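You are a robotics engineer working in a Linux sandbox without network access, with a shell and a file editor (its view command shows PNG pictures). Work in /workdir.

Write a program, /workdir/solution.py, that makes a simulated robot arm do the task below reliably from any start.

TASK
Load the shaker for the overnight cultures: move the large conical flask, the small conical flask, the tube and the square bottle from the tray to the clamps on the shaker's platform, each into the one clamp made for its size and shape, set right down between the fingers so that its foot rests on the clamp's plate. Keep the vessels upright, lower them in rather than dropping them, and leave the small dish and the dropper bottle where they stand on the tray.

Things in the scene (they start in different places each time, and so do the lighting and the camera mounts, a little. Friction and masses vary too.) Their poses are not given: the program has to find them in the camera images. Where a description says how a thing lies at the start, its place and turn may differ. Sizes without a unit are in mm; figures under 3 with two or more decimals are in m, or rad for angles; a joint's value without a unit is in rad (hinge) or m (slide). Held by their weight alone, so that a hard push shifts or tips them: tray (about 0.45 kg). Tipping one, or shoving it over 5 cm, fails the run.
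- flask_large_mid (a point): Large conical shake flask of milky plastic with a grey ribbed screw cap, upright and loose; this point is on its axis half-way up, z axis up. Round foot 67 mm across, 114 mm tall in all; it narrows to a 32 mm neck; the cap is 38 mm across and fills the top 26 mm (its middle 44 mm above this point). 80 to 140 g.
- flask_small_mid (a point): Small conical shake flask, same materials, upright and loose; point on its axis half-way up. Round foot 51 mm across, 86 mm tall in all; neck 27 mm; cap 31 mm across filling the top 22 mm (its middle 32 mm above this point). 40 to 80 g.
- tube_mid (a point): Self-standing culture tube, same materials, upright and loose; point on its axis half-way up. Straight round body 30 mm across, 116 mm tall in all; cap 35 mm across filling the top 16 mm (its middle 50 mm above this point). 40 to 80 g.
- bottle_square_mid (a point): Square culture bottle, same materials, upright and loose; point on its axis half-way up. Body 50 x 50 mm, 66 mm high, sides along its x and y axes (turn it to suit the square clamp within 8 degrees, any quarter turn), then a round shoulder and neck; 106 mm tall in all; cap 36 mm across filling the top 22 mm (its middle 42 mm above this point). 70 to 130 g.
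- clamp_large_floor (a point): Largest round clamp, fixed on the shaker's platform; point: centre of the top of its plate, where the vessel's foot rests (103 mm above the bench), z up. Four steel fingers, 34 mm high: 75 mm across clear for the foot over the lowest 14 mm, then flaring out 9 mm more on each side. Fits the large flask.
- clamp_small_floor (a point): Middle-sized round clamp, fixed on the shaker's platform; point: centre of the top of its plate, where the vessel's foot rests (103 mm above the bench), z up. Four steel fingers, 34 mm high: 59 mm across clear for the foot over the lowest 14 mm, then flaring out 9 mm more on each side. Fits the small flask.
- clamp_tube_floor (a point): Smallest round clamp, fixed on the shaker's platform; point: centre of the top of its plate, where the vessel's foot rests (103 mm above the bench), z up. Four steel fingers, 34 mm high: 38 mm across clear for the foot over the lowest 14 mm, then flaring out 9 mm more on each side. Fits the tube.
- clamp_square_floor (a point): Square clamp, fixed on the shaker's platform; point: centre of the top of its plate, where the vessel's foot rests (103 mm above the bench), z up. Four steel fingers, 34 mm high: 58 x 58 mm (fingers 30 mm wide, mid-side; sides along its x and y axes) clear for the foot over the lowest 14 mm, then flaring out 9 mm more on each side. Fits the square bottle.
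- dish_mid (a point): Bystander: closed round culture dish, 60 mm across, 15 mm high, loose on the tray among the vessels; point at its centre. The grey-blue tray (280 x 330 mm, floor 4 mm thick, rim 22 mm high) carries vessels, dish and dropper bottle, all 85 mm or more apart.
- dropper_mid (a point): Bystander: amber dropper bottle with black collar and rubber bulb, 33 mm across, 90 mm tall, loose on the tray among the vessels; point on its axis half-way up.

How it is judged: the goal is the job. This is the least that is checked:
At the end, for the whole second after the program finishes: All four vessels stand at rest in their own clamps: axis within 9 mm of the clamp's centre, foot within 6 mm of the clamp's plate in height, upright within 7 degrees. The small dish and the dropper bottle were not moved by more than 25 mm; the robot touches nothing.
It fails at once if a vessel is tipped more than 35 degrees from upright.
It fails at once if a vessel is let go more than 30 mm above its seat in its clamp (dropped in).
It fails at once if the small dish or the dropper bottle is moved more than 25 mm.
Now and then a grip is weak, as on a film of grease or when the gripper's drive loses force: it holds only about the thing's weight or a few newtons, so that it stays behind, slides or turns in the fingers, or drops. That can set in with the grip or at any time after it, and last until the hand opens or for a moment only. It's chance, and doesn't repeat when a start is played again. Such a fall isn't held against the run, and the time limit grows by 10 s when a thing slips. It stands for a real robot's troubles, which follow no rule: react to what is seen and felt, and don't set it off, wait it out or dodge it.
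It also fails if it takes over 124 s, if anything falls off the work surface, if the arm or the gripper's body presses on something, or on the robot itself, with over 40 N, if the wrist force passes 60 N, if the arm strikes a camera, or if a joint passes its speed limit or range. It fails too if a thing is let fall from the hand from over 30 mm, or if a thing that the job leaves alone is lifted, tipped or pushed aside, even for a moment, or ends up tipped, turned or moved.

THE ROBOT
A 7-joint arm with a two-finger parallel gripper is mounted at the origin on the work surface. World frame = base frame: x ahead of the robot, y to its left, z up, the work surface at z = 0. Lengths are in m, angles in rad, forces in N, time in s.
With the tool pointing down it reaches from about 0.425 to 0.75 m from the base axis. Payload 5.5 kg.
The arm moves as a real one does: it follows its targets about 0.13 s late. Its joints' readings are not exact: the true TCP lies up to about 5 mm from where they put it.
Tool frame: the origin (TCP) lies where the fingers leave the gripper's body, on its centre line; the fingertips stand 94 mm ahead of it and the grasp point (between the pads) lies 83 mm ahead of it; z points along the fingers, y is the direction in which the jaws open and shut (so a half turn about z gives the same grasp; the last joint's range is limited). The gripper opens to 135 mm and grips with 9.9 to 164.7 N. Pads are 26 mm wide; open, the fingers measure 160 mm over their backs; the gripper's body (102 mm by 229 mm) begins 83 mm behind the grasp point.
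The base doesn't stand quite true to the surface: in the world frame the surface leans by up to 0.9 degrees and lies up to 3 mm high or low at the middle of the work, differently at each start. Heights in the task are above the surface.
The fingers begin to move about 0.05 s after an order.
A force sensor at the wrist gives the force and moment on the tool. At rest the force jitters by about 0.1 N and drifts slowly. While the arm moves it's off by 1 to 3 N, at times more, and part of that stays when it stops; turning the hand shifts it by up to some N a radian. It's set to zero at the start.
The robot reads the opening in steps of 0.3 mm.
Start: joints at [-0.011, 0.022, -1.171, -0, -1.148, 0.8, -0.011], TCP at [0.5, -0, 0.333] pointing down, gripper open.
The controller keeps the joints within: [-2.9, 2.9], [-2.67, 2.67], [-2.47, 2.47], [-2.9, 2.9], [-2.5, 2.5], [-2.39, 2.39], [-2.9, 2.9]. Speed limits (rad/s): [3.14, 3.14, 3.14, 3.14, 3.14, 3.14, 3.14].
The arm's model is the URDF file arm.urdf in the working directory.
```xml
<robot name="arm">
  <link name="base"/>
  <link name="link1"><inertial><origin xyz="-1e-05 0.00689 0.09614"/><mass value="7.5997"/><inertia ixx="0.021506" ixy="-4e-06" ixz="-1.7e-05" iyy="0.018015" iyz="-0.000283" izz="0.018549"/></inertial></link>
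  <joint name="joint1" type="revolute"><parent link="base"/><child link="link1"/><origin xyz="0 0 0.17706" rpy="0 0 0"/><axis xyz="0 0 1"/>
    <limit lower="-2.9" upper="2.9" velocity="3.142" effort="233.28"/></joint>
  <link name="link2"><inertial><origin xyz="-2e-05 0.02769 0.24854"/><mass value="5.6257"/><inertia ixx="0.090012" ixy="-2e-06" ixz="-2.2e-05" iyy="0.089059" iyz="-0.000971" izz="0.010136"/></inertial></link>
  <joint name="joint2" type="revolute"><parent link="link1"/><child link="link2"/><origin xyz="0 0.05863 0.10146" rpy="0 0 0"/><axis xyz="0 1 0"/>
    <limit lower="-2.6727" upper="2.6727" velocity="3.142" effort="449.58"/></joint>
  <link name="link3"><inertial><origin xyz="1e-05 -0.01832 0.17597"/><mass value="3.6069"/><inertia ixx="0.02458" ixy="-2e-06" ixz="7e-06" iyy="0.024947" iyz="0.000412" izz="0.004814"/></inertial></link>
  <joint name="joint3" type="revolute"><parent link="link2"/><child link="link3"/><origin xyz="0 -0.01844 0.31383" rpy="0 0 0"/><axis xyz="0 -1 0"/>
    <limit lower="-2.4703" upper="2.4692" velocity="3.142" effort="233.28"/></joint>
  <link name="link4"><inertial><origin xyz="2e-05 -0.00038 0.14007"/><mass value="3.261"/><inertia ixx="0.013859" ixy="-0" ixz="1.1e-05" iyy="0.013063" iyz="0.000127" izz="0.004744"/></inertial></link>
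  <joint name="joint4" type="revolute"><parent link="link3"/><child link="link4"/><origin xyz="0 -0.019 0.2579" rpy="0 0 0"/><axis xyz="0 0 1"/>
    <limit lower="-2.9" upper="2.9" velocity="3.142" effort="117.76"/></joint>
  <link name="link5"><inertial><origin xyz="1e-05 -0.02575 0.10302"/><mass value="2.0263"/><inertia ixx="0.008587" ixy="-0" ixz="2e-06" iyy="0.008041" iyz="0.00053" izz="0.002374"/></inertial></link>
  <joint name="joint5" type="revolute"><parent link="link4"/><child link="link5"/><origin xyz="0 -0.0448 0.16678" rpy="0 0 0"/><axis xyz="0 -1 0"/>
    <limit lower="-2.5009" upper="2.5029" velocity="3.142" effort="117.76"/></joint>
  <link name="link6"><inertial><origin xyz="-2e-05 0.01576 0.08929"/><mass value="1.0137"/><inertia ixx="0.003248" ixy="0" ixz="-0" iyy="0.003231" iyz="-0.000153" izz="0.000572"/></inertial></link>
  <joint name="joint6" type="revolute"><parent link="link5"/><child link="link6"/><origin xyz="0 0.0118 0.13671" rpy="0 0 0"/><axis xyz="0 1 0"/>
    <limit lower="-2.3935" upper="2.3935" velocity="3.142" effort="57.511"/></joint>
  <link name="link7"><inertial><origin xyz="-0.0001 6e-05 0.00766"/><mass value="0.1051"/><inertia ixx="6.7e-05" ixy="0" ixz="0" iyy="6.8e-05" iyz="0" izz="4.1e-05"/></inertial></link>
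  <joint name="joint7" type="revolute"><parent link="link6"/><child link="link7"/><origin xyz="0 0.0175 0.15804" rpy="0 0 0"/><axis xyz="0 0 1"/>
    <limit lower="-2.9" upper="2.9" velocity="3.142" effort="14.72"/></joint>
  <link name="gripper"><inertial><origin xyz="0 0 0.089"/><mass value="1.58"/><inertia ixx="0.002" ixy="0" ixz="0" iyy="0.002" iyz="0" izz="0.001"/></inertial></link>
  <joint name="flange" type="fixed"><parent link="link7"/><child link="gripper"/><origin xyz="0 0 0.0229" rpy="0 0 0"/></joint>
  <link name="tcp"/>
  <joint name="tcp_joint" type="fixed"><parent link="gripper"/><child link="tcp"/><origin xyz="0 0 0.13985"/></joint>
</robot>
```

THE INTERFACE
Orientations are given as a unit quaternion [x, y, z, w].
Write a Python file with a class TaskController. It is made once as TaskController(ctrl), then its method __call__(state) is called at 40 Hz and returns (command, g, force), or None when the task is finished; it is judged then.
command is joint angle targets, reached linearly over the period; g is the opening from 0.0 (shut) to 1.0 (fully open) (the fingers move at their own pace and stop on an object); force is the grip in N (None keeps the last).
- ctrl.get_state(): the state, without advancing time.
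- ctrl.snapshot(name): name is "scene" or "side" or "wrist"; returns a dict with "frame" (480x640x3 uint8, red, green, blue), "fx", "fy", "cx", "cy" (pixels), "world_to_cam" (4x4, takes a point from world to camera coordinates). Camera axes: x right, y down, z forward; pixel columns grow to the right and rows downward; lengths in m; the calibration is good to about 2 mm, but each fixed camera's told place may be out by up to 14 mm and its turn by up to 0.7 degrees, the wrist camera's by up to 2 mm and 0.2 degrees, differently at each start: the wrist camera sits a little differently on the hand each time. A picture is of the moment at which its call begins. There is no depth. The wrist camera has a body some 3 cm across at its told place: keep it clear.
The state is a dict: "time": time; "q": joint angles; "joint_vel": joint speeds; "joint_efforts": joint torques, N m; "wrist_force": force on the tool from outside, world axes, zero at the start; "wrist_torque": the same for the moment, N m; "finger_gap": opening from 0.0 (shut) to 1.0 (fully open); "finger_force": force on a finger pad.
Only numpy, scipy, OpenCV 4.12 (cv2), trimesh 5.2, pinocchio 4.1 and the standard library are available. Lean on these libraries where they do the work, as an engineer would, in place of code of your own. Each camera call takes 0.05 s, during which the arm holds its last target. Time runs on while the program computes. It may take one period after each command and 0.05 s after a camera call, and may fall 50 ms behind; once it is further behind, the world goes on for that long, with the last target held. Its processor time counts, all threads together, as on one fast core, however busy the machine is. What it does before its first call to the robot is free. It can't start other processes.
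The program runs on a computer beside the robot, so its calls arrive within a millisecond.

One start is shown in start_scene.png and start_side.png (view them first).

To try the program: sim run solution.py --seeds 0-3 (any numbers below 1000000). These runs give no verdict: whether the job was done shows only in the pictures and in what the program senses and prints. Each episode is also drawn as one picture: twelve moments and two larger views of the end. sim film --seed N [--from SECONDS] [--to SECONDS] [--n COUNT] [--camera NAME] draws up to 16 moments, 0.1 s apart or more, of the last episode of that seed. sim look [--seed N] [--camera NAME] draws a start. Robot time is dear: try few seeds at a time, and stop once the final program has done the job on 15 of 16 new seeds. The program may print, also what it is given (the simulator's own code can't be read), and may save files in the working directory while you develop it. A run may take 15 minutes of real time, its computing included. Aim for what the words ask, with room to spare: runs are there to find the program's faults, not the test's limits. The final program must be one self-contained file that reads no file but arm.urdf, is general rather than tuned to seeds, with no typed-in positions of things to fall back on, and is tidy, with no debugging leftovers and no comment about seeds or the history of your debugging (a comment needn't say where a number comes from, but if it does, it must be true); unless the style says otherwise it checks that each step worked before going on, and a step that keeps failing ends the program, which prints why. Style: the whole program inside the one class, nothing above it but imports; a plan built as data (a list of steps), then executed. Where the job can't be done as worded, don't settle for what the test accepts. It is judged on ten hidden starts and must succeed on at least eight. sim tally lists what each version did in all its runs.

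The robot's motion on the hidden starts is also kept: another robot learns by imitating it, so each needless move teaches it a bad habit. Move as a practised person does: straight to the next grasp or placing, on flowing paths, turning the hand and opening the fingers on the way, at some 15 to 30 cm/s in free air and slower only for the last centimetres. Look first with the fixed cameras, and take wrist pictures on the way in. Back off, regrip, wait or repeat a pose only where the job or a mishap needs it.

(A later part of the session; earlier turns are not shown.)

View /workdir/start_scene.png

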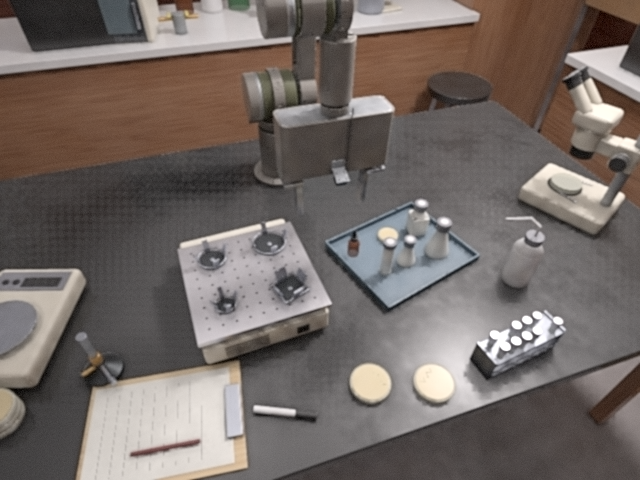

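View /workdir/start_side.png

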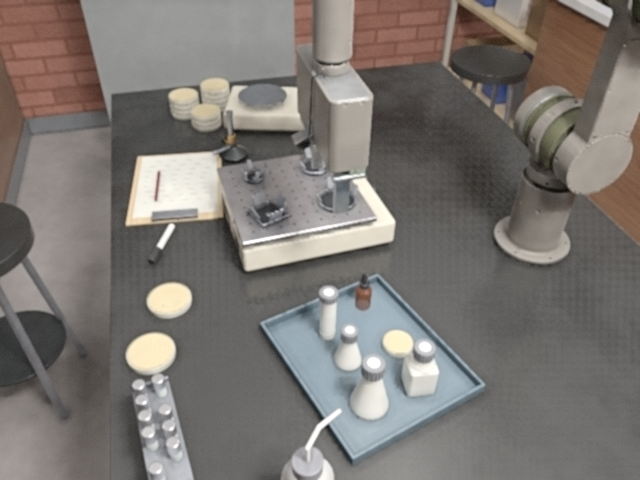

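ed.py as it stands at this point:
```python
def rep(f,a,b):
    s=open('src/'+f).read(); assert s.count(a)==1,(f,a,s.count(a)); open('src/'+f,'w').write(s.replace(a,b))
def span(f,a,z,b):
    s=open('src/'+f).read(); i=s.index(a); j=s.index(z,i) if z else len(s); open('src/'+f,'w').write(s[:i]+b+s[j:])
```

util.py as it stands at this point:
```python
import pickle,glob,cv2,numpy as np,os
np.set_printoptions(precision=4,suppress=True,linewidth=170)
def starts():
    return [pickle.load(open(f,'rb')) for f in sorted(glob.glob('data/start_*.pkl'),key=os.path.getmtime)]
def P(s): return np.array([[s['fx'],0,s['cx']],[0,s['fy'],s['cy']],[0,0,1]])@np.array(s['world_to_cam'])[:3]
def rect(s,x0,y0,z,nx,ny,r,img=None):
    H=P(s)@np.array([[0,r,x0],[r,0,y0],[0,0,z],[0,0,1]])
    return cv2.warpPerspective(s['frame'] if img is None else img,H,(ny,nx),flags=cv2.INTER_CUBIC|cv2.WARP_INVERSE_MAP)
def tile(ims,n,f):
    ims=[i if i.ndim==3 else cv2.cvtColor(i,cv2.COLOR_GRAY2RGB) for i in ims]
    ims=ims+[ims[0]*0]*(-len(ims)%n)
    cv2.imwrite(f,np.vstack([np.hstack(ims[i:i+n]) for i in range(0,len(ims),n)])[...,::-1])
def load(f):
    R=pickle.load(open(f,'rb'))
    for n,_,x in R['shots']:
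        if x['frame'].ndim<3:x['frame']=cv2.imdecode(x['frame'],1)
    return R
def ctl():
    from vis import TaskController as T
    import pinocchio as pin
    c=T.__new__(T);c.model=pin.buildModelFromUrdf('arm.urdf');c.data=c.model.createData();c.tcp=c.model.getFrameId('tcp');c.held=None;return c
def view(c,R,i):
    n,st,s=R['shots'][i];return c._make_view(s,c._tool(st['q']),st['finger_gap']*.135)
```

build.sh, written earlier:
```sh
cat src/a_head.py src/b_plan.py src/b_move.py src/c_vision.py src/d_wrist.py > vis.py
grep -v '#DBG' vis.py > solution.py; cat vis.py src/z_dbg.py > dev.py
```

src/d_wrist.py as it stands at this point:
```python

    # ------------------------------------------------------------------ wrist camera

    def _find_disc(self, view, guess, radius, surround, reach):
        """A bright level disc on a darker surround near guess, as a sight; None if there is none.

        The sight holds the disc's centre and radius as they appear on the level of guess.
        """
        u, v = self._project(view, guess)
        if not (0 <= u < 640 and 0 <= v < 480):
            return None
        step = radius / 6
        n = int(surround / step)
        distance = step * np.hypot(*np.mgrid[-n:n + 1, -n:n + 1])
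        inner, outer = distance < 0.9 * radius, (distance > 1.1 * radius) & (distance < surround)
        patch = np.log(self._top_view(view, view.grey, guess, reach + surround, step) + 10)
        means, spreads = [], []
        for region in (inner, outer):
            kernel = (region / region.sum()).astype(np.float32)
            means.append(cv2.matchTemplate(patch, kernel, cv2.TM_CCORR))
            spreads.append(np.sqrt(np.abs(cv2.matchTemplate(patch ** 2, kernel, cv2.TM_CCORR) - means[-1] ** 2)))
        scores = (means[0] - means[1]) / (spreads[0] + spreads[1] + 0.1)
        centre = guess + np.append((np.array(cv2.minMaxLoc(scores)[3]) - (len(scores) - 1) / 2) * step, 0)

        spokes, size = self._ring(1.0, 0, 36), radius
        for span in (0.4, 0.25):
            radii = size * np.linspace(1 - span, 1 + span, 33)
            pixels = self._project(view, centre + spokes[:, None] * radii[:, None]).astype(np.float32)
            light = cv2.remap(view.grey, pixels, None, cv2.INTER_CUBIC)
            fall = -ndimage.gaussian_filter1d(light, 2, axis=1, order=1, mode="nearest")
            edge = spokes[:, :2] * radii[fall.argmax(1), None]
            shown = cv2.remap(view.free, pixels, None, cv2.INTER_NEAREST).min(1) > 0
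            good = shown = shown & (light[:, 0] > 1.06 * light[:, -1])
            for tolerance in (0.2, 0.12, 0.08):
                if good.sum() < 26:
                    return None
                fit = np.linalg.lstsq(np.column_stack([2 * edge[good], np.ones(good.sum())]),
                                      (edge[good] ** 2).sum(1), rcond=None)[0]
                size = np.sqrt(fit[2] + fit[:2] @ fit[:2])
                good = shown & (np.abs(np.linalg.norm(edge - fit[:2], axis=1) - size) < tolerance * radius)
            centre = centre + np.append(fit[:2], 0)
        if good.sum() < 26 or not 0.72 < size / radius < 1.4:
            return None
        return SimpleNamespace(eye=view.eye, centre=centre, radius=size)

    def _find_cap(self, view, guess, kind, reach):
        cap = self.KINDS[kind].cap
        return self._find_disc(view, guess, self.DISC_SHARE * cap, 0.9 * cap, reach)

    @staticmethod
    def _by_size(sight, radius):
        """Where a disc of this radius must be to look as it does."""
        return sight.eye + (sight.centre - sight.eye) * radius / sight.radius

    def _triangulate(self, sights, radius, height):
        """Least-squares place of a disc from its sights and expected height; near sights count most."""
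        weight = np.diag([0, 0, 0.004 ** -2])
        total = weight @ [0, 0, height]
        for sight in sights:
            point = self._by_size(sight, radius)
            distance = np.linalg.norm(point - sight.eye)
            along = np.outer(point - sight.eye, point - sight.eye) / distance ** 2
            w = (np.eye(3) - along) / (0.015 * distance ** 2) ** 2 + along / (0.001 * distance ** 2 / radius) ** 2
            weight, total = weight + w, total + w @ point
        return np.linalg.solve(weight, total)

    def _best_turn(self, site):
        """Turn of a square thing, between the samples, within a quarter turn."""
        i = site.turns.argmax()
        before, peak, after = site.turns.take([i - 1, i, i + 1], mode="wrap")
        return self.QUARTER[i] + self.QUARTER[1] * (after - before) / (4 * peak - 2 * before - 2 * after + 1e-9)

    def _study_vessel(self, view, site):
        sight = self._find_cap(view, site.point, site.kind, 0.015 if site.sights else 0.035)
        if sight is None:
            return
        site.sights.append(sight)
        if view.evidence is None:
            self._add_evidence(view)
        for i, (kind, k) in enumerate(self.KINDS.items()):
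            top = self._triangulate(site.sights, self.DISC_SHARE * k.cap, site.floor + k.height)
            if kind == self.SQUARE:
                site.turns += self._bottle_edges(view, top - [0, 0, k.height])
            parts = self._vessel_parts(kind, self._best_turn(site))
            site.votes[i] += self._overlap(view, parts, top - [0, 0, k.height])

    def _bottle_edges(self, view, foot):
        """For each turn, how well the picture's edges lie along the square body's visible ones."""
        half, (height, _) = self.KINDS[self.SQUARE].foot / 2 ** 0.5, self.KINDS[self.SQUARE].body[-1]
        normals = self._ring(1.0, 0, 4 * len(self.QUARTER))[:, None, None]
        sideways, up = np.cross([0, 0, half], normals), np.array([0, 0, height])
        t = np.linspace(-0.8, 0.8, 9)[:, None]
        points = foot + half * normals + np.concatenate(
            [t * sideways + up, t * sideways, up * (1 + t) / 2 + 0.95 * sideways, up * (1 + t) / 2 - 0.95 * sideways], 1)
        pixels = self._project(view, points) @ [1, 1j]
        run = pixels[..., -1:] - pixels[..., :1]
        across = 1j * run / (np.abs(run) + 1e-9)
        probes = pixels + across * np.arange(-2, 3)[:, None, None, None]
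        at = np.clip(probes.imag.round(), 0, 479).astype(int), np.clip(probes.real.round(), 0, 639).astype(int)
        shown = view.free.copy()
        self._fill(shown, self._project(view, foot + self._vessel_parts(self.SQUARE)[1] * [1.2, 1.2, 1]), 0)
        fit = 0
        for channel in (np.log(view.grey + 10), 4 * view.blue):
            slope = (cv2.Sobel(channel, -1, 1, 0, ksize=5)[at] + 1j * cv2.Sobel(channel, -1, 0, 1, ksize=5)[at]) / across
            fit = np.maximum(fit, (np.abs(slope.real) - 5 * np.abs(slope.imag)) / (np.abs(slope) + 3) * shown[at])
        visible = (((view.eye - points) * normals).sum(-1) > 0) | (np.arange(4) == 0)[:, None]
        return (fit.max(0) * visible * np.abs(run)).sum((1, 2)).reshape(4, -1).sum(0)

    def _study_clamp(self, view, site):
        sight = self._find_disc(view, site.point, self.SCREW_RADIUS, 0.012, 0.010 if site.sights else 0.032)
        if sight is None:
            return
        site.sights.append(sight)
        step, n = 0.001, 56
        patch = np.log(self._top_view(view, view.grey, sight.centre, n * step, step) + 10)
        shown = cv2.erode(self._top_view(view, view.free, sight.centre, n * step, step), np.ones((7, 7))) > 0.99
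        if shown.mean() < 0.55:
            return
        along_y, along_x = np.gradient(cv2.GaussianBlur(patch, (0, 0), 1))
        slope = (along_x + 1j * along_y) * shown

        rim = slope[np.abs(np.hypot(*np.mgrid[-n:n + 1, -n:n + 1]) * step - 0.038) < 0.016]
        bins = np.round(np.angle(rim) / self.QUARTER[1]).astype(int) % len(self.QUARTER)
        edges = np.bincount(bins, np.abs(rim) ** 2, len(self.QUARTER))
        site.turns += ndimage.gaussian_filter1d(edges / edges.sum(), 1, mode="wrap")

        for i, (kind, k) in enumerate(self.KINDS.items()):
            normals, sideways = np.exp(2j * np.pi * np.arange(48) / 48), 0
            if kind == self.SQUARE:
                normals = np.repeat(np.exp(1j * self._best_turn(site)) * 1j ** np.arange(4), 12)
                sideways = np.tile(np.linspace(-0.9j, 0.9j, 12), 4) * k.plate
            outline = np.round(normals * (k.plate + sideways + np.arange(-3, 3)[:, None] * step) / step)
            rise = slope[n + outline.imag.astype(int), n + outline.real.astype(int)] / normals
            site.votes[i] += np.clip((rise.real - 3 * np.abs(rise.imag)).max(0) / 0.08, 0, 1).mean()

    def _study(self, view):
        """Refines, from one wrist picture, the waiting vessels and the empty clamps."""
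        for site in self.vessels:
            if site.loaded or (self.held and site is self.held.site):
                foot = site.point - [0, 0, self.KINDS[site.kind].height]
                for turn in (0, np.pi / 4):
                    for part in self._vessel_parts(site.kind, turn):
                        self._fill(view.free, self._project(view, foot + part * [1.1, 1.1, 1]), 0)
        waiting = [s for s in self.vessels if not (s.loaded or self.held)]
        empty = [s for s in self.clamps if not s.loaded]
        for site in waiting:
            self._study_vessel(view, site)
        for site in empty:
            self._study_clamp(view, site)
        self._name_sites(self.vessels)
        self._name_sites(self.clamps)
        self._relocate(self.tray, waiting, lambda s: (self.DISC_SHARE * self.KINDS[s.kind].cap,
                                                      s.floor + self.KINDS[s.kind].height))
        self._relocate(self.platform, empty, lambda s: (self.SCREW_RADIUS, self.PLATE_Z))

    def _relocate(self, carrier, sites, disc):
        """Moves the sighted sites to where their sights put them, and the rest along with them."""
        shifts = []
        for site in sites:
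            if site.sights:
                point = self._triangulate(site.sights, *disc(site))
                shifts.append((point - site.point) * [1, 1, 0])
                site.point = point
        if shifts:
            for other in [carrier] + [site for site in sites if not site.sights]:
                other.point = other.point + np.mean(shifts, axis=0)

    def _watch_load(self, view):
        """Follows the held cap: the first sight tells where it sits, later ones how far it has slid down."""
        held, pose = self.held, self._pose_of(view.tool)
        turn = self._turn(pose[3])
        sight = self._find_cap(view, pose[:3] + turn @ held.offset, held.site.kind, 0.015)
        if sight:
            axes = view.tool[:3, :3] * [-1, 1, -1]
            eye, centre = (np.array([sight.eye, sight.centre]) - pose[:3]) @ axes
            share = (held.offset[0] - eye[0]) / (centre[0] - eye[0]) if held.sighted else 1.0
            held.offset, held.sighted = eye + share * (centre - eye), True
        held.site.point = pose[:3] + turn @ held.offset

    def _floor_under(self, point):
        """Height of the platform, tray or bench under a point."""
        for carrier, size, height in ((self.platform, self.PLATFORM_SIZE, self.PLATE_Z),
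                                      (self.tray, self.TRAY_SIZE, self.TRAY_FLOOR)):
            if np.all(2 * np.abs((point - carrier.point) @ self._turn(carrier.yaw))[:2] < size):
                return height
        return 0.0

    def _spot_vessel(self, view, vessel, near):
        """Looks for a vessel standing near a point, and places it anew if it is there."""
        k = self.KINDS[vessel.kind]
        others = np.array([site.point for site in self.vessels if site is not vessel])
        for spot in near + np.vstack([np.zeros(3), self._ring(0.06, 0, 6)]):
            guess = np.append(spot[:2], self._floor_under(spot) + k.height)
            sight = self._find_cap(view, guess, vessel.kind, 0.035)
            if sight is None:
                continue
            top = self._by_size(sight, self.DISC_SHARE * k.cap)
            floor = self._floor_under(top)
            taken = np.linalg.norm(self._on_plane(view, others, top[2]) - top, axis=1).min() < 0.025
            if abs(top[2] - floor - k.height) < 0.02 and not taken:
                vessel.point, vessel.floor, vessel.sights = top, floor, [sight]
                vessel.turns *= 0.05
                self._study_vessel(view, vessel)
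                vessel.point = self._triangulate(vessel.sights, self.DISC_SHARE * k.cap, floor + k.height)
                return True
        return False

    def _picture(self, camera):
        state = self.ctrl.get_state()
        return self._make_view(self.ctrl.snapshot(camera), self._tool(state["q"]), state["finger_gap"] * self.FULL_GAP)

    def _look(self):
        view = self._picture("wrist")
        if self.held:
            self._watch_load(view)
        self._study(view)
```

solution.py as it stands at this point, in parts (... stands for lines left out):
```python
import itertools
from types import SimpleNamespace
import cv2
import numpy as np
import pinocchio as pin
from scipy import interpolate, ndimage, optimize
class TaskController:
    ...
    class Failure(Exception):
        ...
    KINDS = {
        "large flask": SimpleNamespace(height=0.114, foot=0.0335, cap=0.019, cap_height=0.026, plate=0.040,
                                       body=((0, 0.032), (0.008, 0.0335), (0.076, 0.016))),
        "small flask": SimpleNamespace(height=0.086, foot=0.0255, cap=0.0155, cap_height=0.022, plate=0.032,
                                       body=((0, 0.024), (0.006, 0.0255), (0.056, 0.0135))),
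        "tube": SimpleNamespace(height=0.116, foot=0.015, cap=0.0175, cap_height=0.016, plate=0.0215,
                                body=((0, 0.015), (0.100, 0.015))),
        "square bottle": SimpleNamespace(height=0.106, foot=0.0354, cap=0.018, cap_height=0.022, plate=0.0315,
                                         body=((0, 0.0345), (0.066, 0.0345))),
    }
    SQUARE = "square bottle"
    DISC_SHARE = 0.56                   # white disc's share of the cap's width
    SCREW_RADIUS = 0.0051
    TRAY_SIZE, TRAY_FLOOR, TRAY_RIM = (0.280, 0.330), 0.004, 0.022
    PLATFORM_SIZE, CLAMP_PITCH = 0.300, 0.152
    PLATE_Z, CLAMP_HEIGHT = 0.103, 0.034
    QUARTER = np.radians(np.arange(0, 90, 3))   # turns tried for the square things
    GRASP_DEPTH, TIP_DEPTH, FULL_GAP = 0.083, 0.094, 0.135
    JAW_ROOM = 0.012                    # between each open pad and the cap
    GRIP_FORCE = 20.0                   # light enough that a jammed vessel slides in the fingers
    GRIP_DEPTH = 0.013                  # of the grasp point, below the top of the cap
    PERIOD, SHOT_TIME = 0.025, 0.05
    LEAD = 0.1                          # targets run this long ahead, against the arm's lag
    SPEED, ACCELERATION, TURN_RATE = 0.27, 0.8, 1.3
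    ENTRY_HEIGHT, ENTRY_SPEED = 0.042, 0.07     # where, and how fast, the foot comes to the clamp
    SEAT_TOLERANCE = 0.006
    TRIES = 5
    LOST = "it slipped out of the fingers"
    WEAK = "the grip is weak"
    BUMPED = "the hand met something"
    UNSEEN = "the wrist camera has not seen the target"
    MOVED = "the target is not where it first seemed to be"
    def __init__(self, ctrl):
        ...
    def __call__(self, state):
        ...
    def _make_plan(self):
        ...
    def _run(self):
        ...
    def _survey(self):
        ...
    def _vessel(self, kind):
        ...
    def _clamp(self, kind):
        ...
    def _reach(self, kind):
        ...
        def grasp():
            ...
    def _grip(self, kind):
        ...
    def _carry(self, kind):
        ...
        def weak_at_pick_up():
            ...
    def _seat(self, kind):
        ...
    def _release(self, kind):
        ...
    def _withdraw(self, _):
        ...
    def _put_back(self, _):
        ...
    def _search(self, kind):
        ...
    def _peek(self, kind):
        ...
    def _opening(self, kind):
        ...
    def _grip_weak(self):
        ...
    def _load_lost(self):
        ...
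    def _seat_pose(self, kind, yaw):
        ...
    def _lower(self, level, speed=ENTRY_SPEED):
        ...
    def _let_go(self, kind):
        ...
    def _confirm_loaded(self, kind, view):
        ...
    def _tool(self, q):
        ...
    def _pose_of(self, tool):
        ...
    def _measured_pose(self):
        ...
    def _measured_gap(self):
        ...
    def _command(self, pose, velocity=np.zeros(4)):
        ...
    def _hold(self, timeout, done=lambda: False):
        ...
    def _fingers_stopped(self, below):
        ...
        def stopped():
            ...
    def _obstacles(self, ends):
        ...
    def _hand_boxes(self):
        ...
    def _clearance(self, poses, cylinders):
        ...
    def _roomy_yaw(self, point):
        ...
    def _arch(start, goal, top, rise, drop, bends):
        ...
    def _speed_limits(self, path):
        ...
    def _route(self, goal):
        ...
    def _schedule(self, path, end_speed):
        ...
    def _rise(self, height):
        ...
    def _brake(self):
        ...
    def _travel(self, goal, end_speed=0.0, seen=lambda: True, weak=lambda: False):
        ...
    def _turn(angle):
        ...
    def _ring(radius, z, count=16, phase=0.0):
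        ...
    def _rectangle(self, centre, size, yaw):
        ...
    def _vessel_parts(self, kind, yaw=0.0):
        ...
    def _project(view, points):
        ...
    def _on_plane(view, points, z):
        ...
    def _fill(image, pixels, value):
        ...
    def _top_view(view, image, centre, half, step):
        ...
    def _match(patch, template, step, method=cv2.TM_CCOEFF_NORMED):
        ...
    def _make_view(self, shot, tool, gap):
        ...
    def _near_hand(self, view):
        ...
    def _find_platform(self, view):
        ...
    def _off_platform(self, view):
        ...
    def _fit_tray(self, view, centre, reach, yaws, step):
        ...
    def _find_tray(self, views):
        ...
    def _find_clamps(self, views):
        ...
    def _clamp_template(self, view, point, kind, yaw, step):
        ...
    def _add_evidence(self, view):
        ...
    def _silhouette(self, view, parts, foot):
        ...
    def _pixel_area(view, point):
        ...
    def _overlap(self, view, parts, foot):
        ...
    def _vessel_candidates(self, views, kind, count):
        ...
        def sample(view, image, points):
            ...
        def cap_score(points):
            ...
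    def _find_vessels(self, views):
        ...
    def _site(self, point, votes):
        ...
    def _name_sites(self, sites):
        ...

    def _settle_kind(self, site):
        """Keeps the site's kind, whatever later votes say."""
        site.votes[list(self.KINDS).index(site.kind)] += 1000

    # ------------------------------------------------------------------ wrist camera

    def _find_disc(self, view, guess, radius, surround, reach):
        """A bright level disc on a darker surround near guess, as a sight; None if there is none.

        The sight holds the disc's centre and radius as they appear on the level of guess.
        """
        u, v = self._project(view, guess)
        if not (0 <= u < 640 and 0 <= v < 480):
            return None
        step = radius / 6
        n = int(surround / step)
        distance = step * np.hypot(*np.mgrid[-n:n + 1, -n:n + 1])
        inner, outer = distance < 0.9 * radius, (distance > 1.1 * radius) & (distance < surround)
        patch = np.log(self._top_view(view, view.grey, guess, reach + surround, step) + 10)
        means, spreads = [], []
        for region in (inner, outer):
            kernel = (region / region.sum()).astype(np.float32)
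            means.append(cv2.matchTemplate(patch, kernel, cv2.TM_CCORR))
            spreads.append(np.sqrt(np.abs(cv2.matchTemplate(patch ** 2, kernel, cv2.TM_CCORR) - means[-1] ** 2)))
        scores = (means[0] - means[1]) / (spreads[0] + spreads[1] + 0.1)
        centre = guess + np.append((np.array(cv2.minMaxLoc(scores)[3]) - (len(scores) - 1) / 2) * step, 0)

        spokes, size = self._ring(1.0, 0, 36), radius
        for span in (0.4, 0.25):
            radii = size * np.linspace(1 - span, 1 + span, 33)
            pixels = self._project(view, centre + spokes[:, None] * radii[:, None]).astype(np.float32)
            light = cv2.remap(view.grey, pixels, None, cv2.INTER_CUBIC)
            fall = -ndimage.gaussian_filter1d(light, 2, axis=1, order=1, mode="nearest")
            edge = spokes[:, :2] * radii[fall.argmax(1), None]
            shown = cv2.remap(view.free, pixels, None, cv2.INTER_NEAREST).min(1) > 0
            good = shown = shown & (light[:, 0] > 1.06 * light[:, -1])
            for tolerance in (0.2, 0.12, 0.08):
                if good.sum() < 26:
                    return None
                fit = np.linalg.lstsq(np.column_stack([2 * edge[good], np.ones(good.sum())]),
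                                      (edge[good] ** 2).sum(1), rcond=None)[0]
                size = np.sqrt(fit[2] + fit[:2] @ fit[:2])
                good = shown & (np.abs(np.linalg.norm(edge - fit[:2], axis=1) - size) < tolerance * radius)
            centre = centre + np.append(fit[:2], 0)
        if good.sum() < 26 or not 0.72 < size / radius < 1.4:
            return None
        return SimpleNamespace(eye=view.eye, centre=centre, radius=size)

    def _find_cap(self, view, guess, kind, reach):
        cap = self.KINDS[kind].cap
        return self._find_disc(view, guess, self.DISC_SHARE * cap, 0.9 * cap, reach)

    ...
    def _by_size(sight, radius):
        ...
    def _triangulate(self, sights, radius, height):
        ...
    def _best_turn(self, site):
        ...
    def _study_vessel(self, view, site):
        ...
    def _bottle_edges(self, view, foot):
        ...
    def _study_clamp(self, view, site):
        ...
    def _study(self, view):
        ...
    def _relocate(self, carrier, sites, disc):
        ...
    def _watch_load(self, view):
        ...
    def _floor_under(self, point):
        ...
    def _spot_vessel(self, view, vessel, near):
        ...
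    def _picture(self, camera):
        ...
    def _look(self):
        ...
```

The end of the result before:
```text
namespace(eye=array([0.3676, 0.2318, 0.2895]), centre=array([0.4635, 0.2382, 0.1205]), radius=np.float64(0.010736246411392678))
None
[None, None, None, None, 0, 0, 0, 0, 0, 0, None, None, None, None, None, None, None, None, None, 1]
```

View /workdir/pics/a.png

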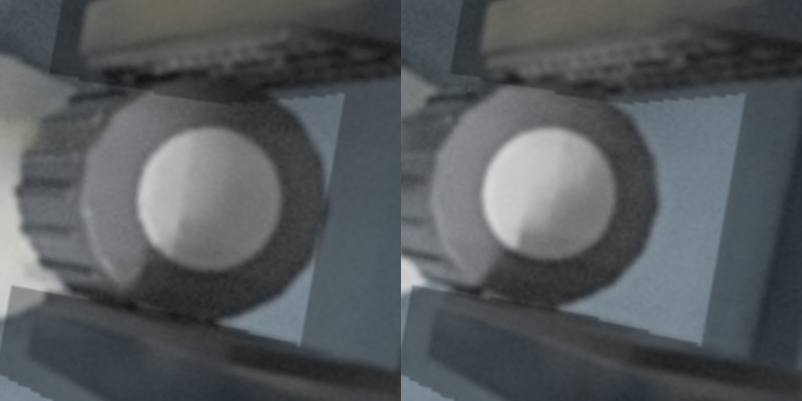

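```bash
cd /workdir; python3 - <<'E'
from ed import *
span('d_wrist.py',"        centre = guess + np.append((np.array(cv2","        spokes, size",'''        for _ in range(3):
            peak = cv2.minMaxLoc(scores)[3]
            sight = self._fit_disc(view, guess + np.append(np.subtract(peak, len(scores) // 2) * step, 0), radius)
            if sight:
                return sight
            cv2.circle(scores, peak, 5, -1, cv2.FILLED)
        return None

    def _fit_disc(self, view, centre, radius):
        """Fits a circle to the fall in brightness along spokes from a rough centre."""
''')
rep('d_wrist.py',"cv2.INTER_NEAREST).min(1) > 0","cv2.INTER_NEAREST)[:, len(radii) // 2] > 0")
rep('d_wrist.py',"n = int(surround / step)","n = round(surround / step)")
E
sh build.sh; python3 -c "
from util import *
R=load('data/slip0.pkl');c=ctl();ims=[]
for i in (23,24):
  v=view(c,R,i);g=c._pose_of(v.tool)[:3]+[0,0,.013];print(c._find_cap(v,g,'large flask',.015))"; sim run dev.py --seeds 0-3
```

```text
namespace(eye=array([0.3676, 0.2318, 0.2895]), centre=array([0.4635, 0.2382, 0.1205]), radius=np.float64(0.010738071976887704))
None
seed 0: ran (3.73 s, 0.17 s of it while the program computed)
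  peaks (forces smoothed over 0.04 s; joint_speed as a share of its limit): {'wrist_N': 7.49, 'joint_speed': 0.19}
  printed:
    Traceback (most recent call last):
      File "/workdir/dev.py", line 997, in __call__
        r = super().__call__(st)
      File "/workdir/dev.py", line 74, in __call__
        return next(self.program, None)
      File "/workdir/dev.py", line 93, in _run
        trouble = yield from action(kind)
                  ^^^^^^^^^^^^^^^^^^^^^^^
      File "/workdir/dev.py", line 155, in _carry
        why = yield from self._travel(lambda: self._seat_pose(kind, yaw) + [0, 0, self.ENTRY_HEIGHT, 0],
              ^^^^^^^^^^^^^^^^^^^^^^^^^^^^^^^^^^^^^^^^^^^^^^^^^^^^^^^^^^^^^^^^^^^^^^^^^^^^^^^^^^^^^^^^^^
      File "/workdir/dev.py", line 476, in _travel
        self._look()
        ~~~~~~~~~~^^
      File "/workdir/dev.py", line 993, in _look
        s.looks.append((s.state['time'], len(s.ctrl.shots) - 1, h and (h.site.kind, h.offset.copy(), h.missed),
                                                                                                     ^^^^^^^^
    AttributeError: 'types.SimpleNamespace' object has no attribute 'missed'
    
    data/run_1980498.pkl
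seed 1: ran (4.01 s, 0.16 s of it while the program computed)
  peaks (forces smoothed over 0.04 s; joint_speed as a share of its limit): {'wrist_N': 3.32, 'joint_speed': 0.16}
  printed:
    Traceback (most recent call last):
      File "/workdir/dev.py", line 997, in __call__
        r = super().__call__(st)
      File "/workdir/dev.py", line 74, in __call__
        return next(self.program, None)
      File "/workdir/dev.py", line 93, in _run
        trouble = yield from action(kind)
                  ^^^^^^^^^^^^^^^^^^^^^^^
      File "/workdir/dev.py", line 155, in _carry
        why = yield from self._travel(lambda: self._seat_pose(kind, yaw) + [0, 0, self.ENTRY_HEIGHT, 0],
              ^^^^^^^^^^^^^^^^^^^^^^^^^^^^^^^^^^^^^^^^^^^^^^^^^^^^^^^^^^^^^^^^^^^^^^^^^^^^^^^^^^^^^^^^^^
      File "/workdir/dev.py", line 476, in _travel
        self._look()
        ~~~~~~~~~~^^
      File "/workdir/dev.py", line 993, in _look
        s.looks.append((s.state['time'], len(s.ctrl.shots) - 1, h and (h.site.kind, h.offset.copy(), h.missed),
                                                                                                     ^^^^^^^^
    AttributeError: 'types.SimpleNamespace' object has no attribute 'missed'
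    
    data/run_1841731.pkl
seed 2: ran (4.98 s, 0.26 s of it while the program computed)
  peaks (forces smoothed over 0.04 s; joint_speed as a share of its limit): {'wrist_N': 3.64, 'joint_speed': 0.2}
  printed:
    Traceback (most recent call last):
      File "/workdir/dev.py", line 997, in __call__
        r = super().__call__(st)
      File "/workdir/dev.py", line 74, in __call__
        return next(self.program, None)
      File "/workdir/dev.py", line 93, in _run
        trouble = yield from action(kind)
                  ^^^^^^^^^^^^^^^^^^^^^^^
      File "/workdir/dev.py", line 155, in _carry
        why = yield from self._travel(lambda: self._seat_pose(kind, yaw) + [0, 0, self.ENTRY_HEIGHT, 0],
              ^^^^^^^^^^^^^^^^^^^^^^^^^^^^^^^^^^^^^^^^^^^^^^^^^^^^^^^^^^^^^^^^^^^^^^^^^^^^^^^^^^^^^^^^^^
      File "/workdir/dev.py", line 476, in _travel
        self._look()
        ~~~~~~~~~~^^
      File "/workdir/dev.py", line 993, in _look
        s.looks.append((s.state['time'], len(s.ctrl.shots) - 1, h and (h.site.kind, h.offset.copy(), h.missed),
                                                                                                     ^^^^^^^^
    AttributeError: 'types.SimpleNamespace' object has no attribute 'missed'
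    
    data/run_1949890.pkl
seed 3: ran (3.93 s, 0.33 s of it while the program computed)
  peaks (forces smoothed over 0.04 s; joint_speed as a share of its limit): {'wrist_N': 4.35, 'joint_speed': 0.34}
  printed:
    Traceback (most recent call last):
      File "/workdir/dev.py", line 997, in __call__
        r = super().__call__(st)
      File "/workdir/dev.py", line 74, in __call__
        return next(self.program, None)
      File "/workdir/dev.py", line 93, in _run
        trouble = yield from action(kind)
                  ^^^^^^^^^^^^^^^^^^^^^^^
      File "/workdir/dev.py", line 155, in _carry
        why = yield from self._travel(lambda: self._seat_pose(kind, yaw) + [0, 0, self.ENTRY_HEIGHT, 0],
              ^^^^^^^^^^^^^^^^^^^^^^^^^^^^^^^^^^^^^^^^^^^^^^^^^^^^^^^^^^^^^^^^^^^^^^^^^^^^^^^^^^^^^^^^^^
      File "/workdir/dev.py", line 476, in _travel
        self._look()
        ~~~~~~~~~~^^
      File "/workdir/dev.py", line 993, in _look
        s.looks.append((s.state['time'], len(s.ctrl.shots) - 1, h and (h.site.kind, h.offset.copy(), h.missed),
                                                                                                     ^^^^^^^^
    AttributeError: 'types.SimpleNamespace' object has no attribute 'missed'
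    
    data/run_1913465.pkl
seed 0 drawn, picture: /workdir/pics/film_35_0.png
seed 1 drawn, picture: /workdir/pics/film_35_1.png
seed 2 drawn, picture: /workdir/pics/film_35_2.png
seed 3 drawn, picture: /workdir/pics/film_35_3.png
4 run
```

```bash
cd /workdir; sed -i 's/h.missed/h.sighted/' src/z_dbg.py; python3 - <<'E'
from ed import *
span('d_wrist.py',"        step = radius / 6","        for _ in range(3)",'''        step, n = radius / 6, 8
        outward = np.dstack(np.mgrid[-n:n + 1, -n:n + 1]) * step / radius
        template = -outward * (np.abs(np.linalg.norm(outward, axis=2, keepdims=True) - 1) < 0.22)
        patch = np.log(self._top_view(view, view.grey, guess, reach + n * step, step) + 10)
        slope = np.dstack(np.gradient(cv2.GaussianBlur(patch, (0, 0), 0.7)))
        slope /= np.linalg.norm(slope, axis=2, keepdims=True) + 0.04
        scores = cv2.matchTemplate(slope, template.astype(np.float32), cv2.TM_CCORR)
''')
rep('d_wrist.py',"radius, surround, reach","radius, reach")
rep('d_wrist.py',"for _ in range(3)","for _ in range(2)")
rep('d_wrist.py',"""        cap = self.KINDS[kind].cap
        return self._find_disc(view, guess, self.DISC_SHARE * cap, 0.9 * cap, reach)""","""        return self._find_disc(view, guess, self.DISC_SHARE * self.KINDS[kind].cap, reach)""")
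E
sh build.sh; wc -l src/*; grep -o 'def _[a-z_]*' solution.py | sort | uniq -d; python3 -c "
from util import *
R=load('data/slip0.pkl');c=ctl();ims=[]
for i in (23,24):
  v=view(c,R,i);g=c._pose_of(v.tool)[:3]+[0,0,.013];print(c._find_cap(v,g,'large flask',.015))
# false positives and hits from random guesses
S=R['looks'][-1][3];rng=np.random.default_rng(0);hit=bad=0
for i in range(2,23):
  v=view(c,R,i)
  for s in S[4:]:
    for k in range(5):
      r=c._find_disc(v,s[1]+[*rng.uniform(-.025,.025,2),0],.0051,.032)
      if r: d=np.linalg.norm(r.centre-s[1]);hit+=d<.004;bad+=d>=.004; (d>=.004) and print(i,s[0],d,r.radius)
print(hit,bad)
" && sim run dev.py --seeds 0
```

```text
   57 src/a_head.py
  200 src/b_move.py
  223 src/b_plan.py
  272 src/c_vision.py
  219 src/d_wrist.py
   31 src/z_dbg.py
 1002 total
namespace(eye=array([0.3676, 0.2318, 0.2895]), centre=array([0.4635, 0.2382, 0.1205]), radius=np.float64(0.010738071976887704))
None
140 0
seed 0: ran (1.8 s, 0.2 s of it while the program computed)
  peaks (forces smoothed over 0.04 s; joint_speed as a share of its limit): {'wrist_N': 0.01, 'joint_speed': 0.0}
  printed:
    Traceback (most recent call last):
      File "/workdir/dev.py", line 992, in __call__
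        r = super().__call__(st)
      File "/workdir/dev.py", line 74, in __call__
        return next(self.program, None)
      File "/workdir/dev.py", line 87, in _run
        self._survey()
        ~~~~~~~~~~~~^^
      File "/workdir/dev.py", line 111, in _survey
        self._look()
        ~~~~~~~~~~^^
      File "/workdir/dev.py", line 986, in _look
        super()._look()
        ~~~~~~~~~~~~~^^
      File "/workdir/dev.py", line 971, in _look
        self._study(view)
        ~~~~~~~~~~~^^^^^^
      File "/workdir/dev.py", line 904, in _study
        self._study_clamp(view, site)
        ~~~~~~~~~~~~~~~~~^^^^^^^^^^^^
      File "/workdir/dev.py", line 865, in _study_clamp
        sight = self._find_disc(view, site.point, self.SCREW_RADIUS, 0.012, 0.010 if site.sights else 0.032)
    TypeError: TaskController._find_disc() takes 5 positional arguments but 6 were given
    
    data/run_1980498.pkl
1 run
```

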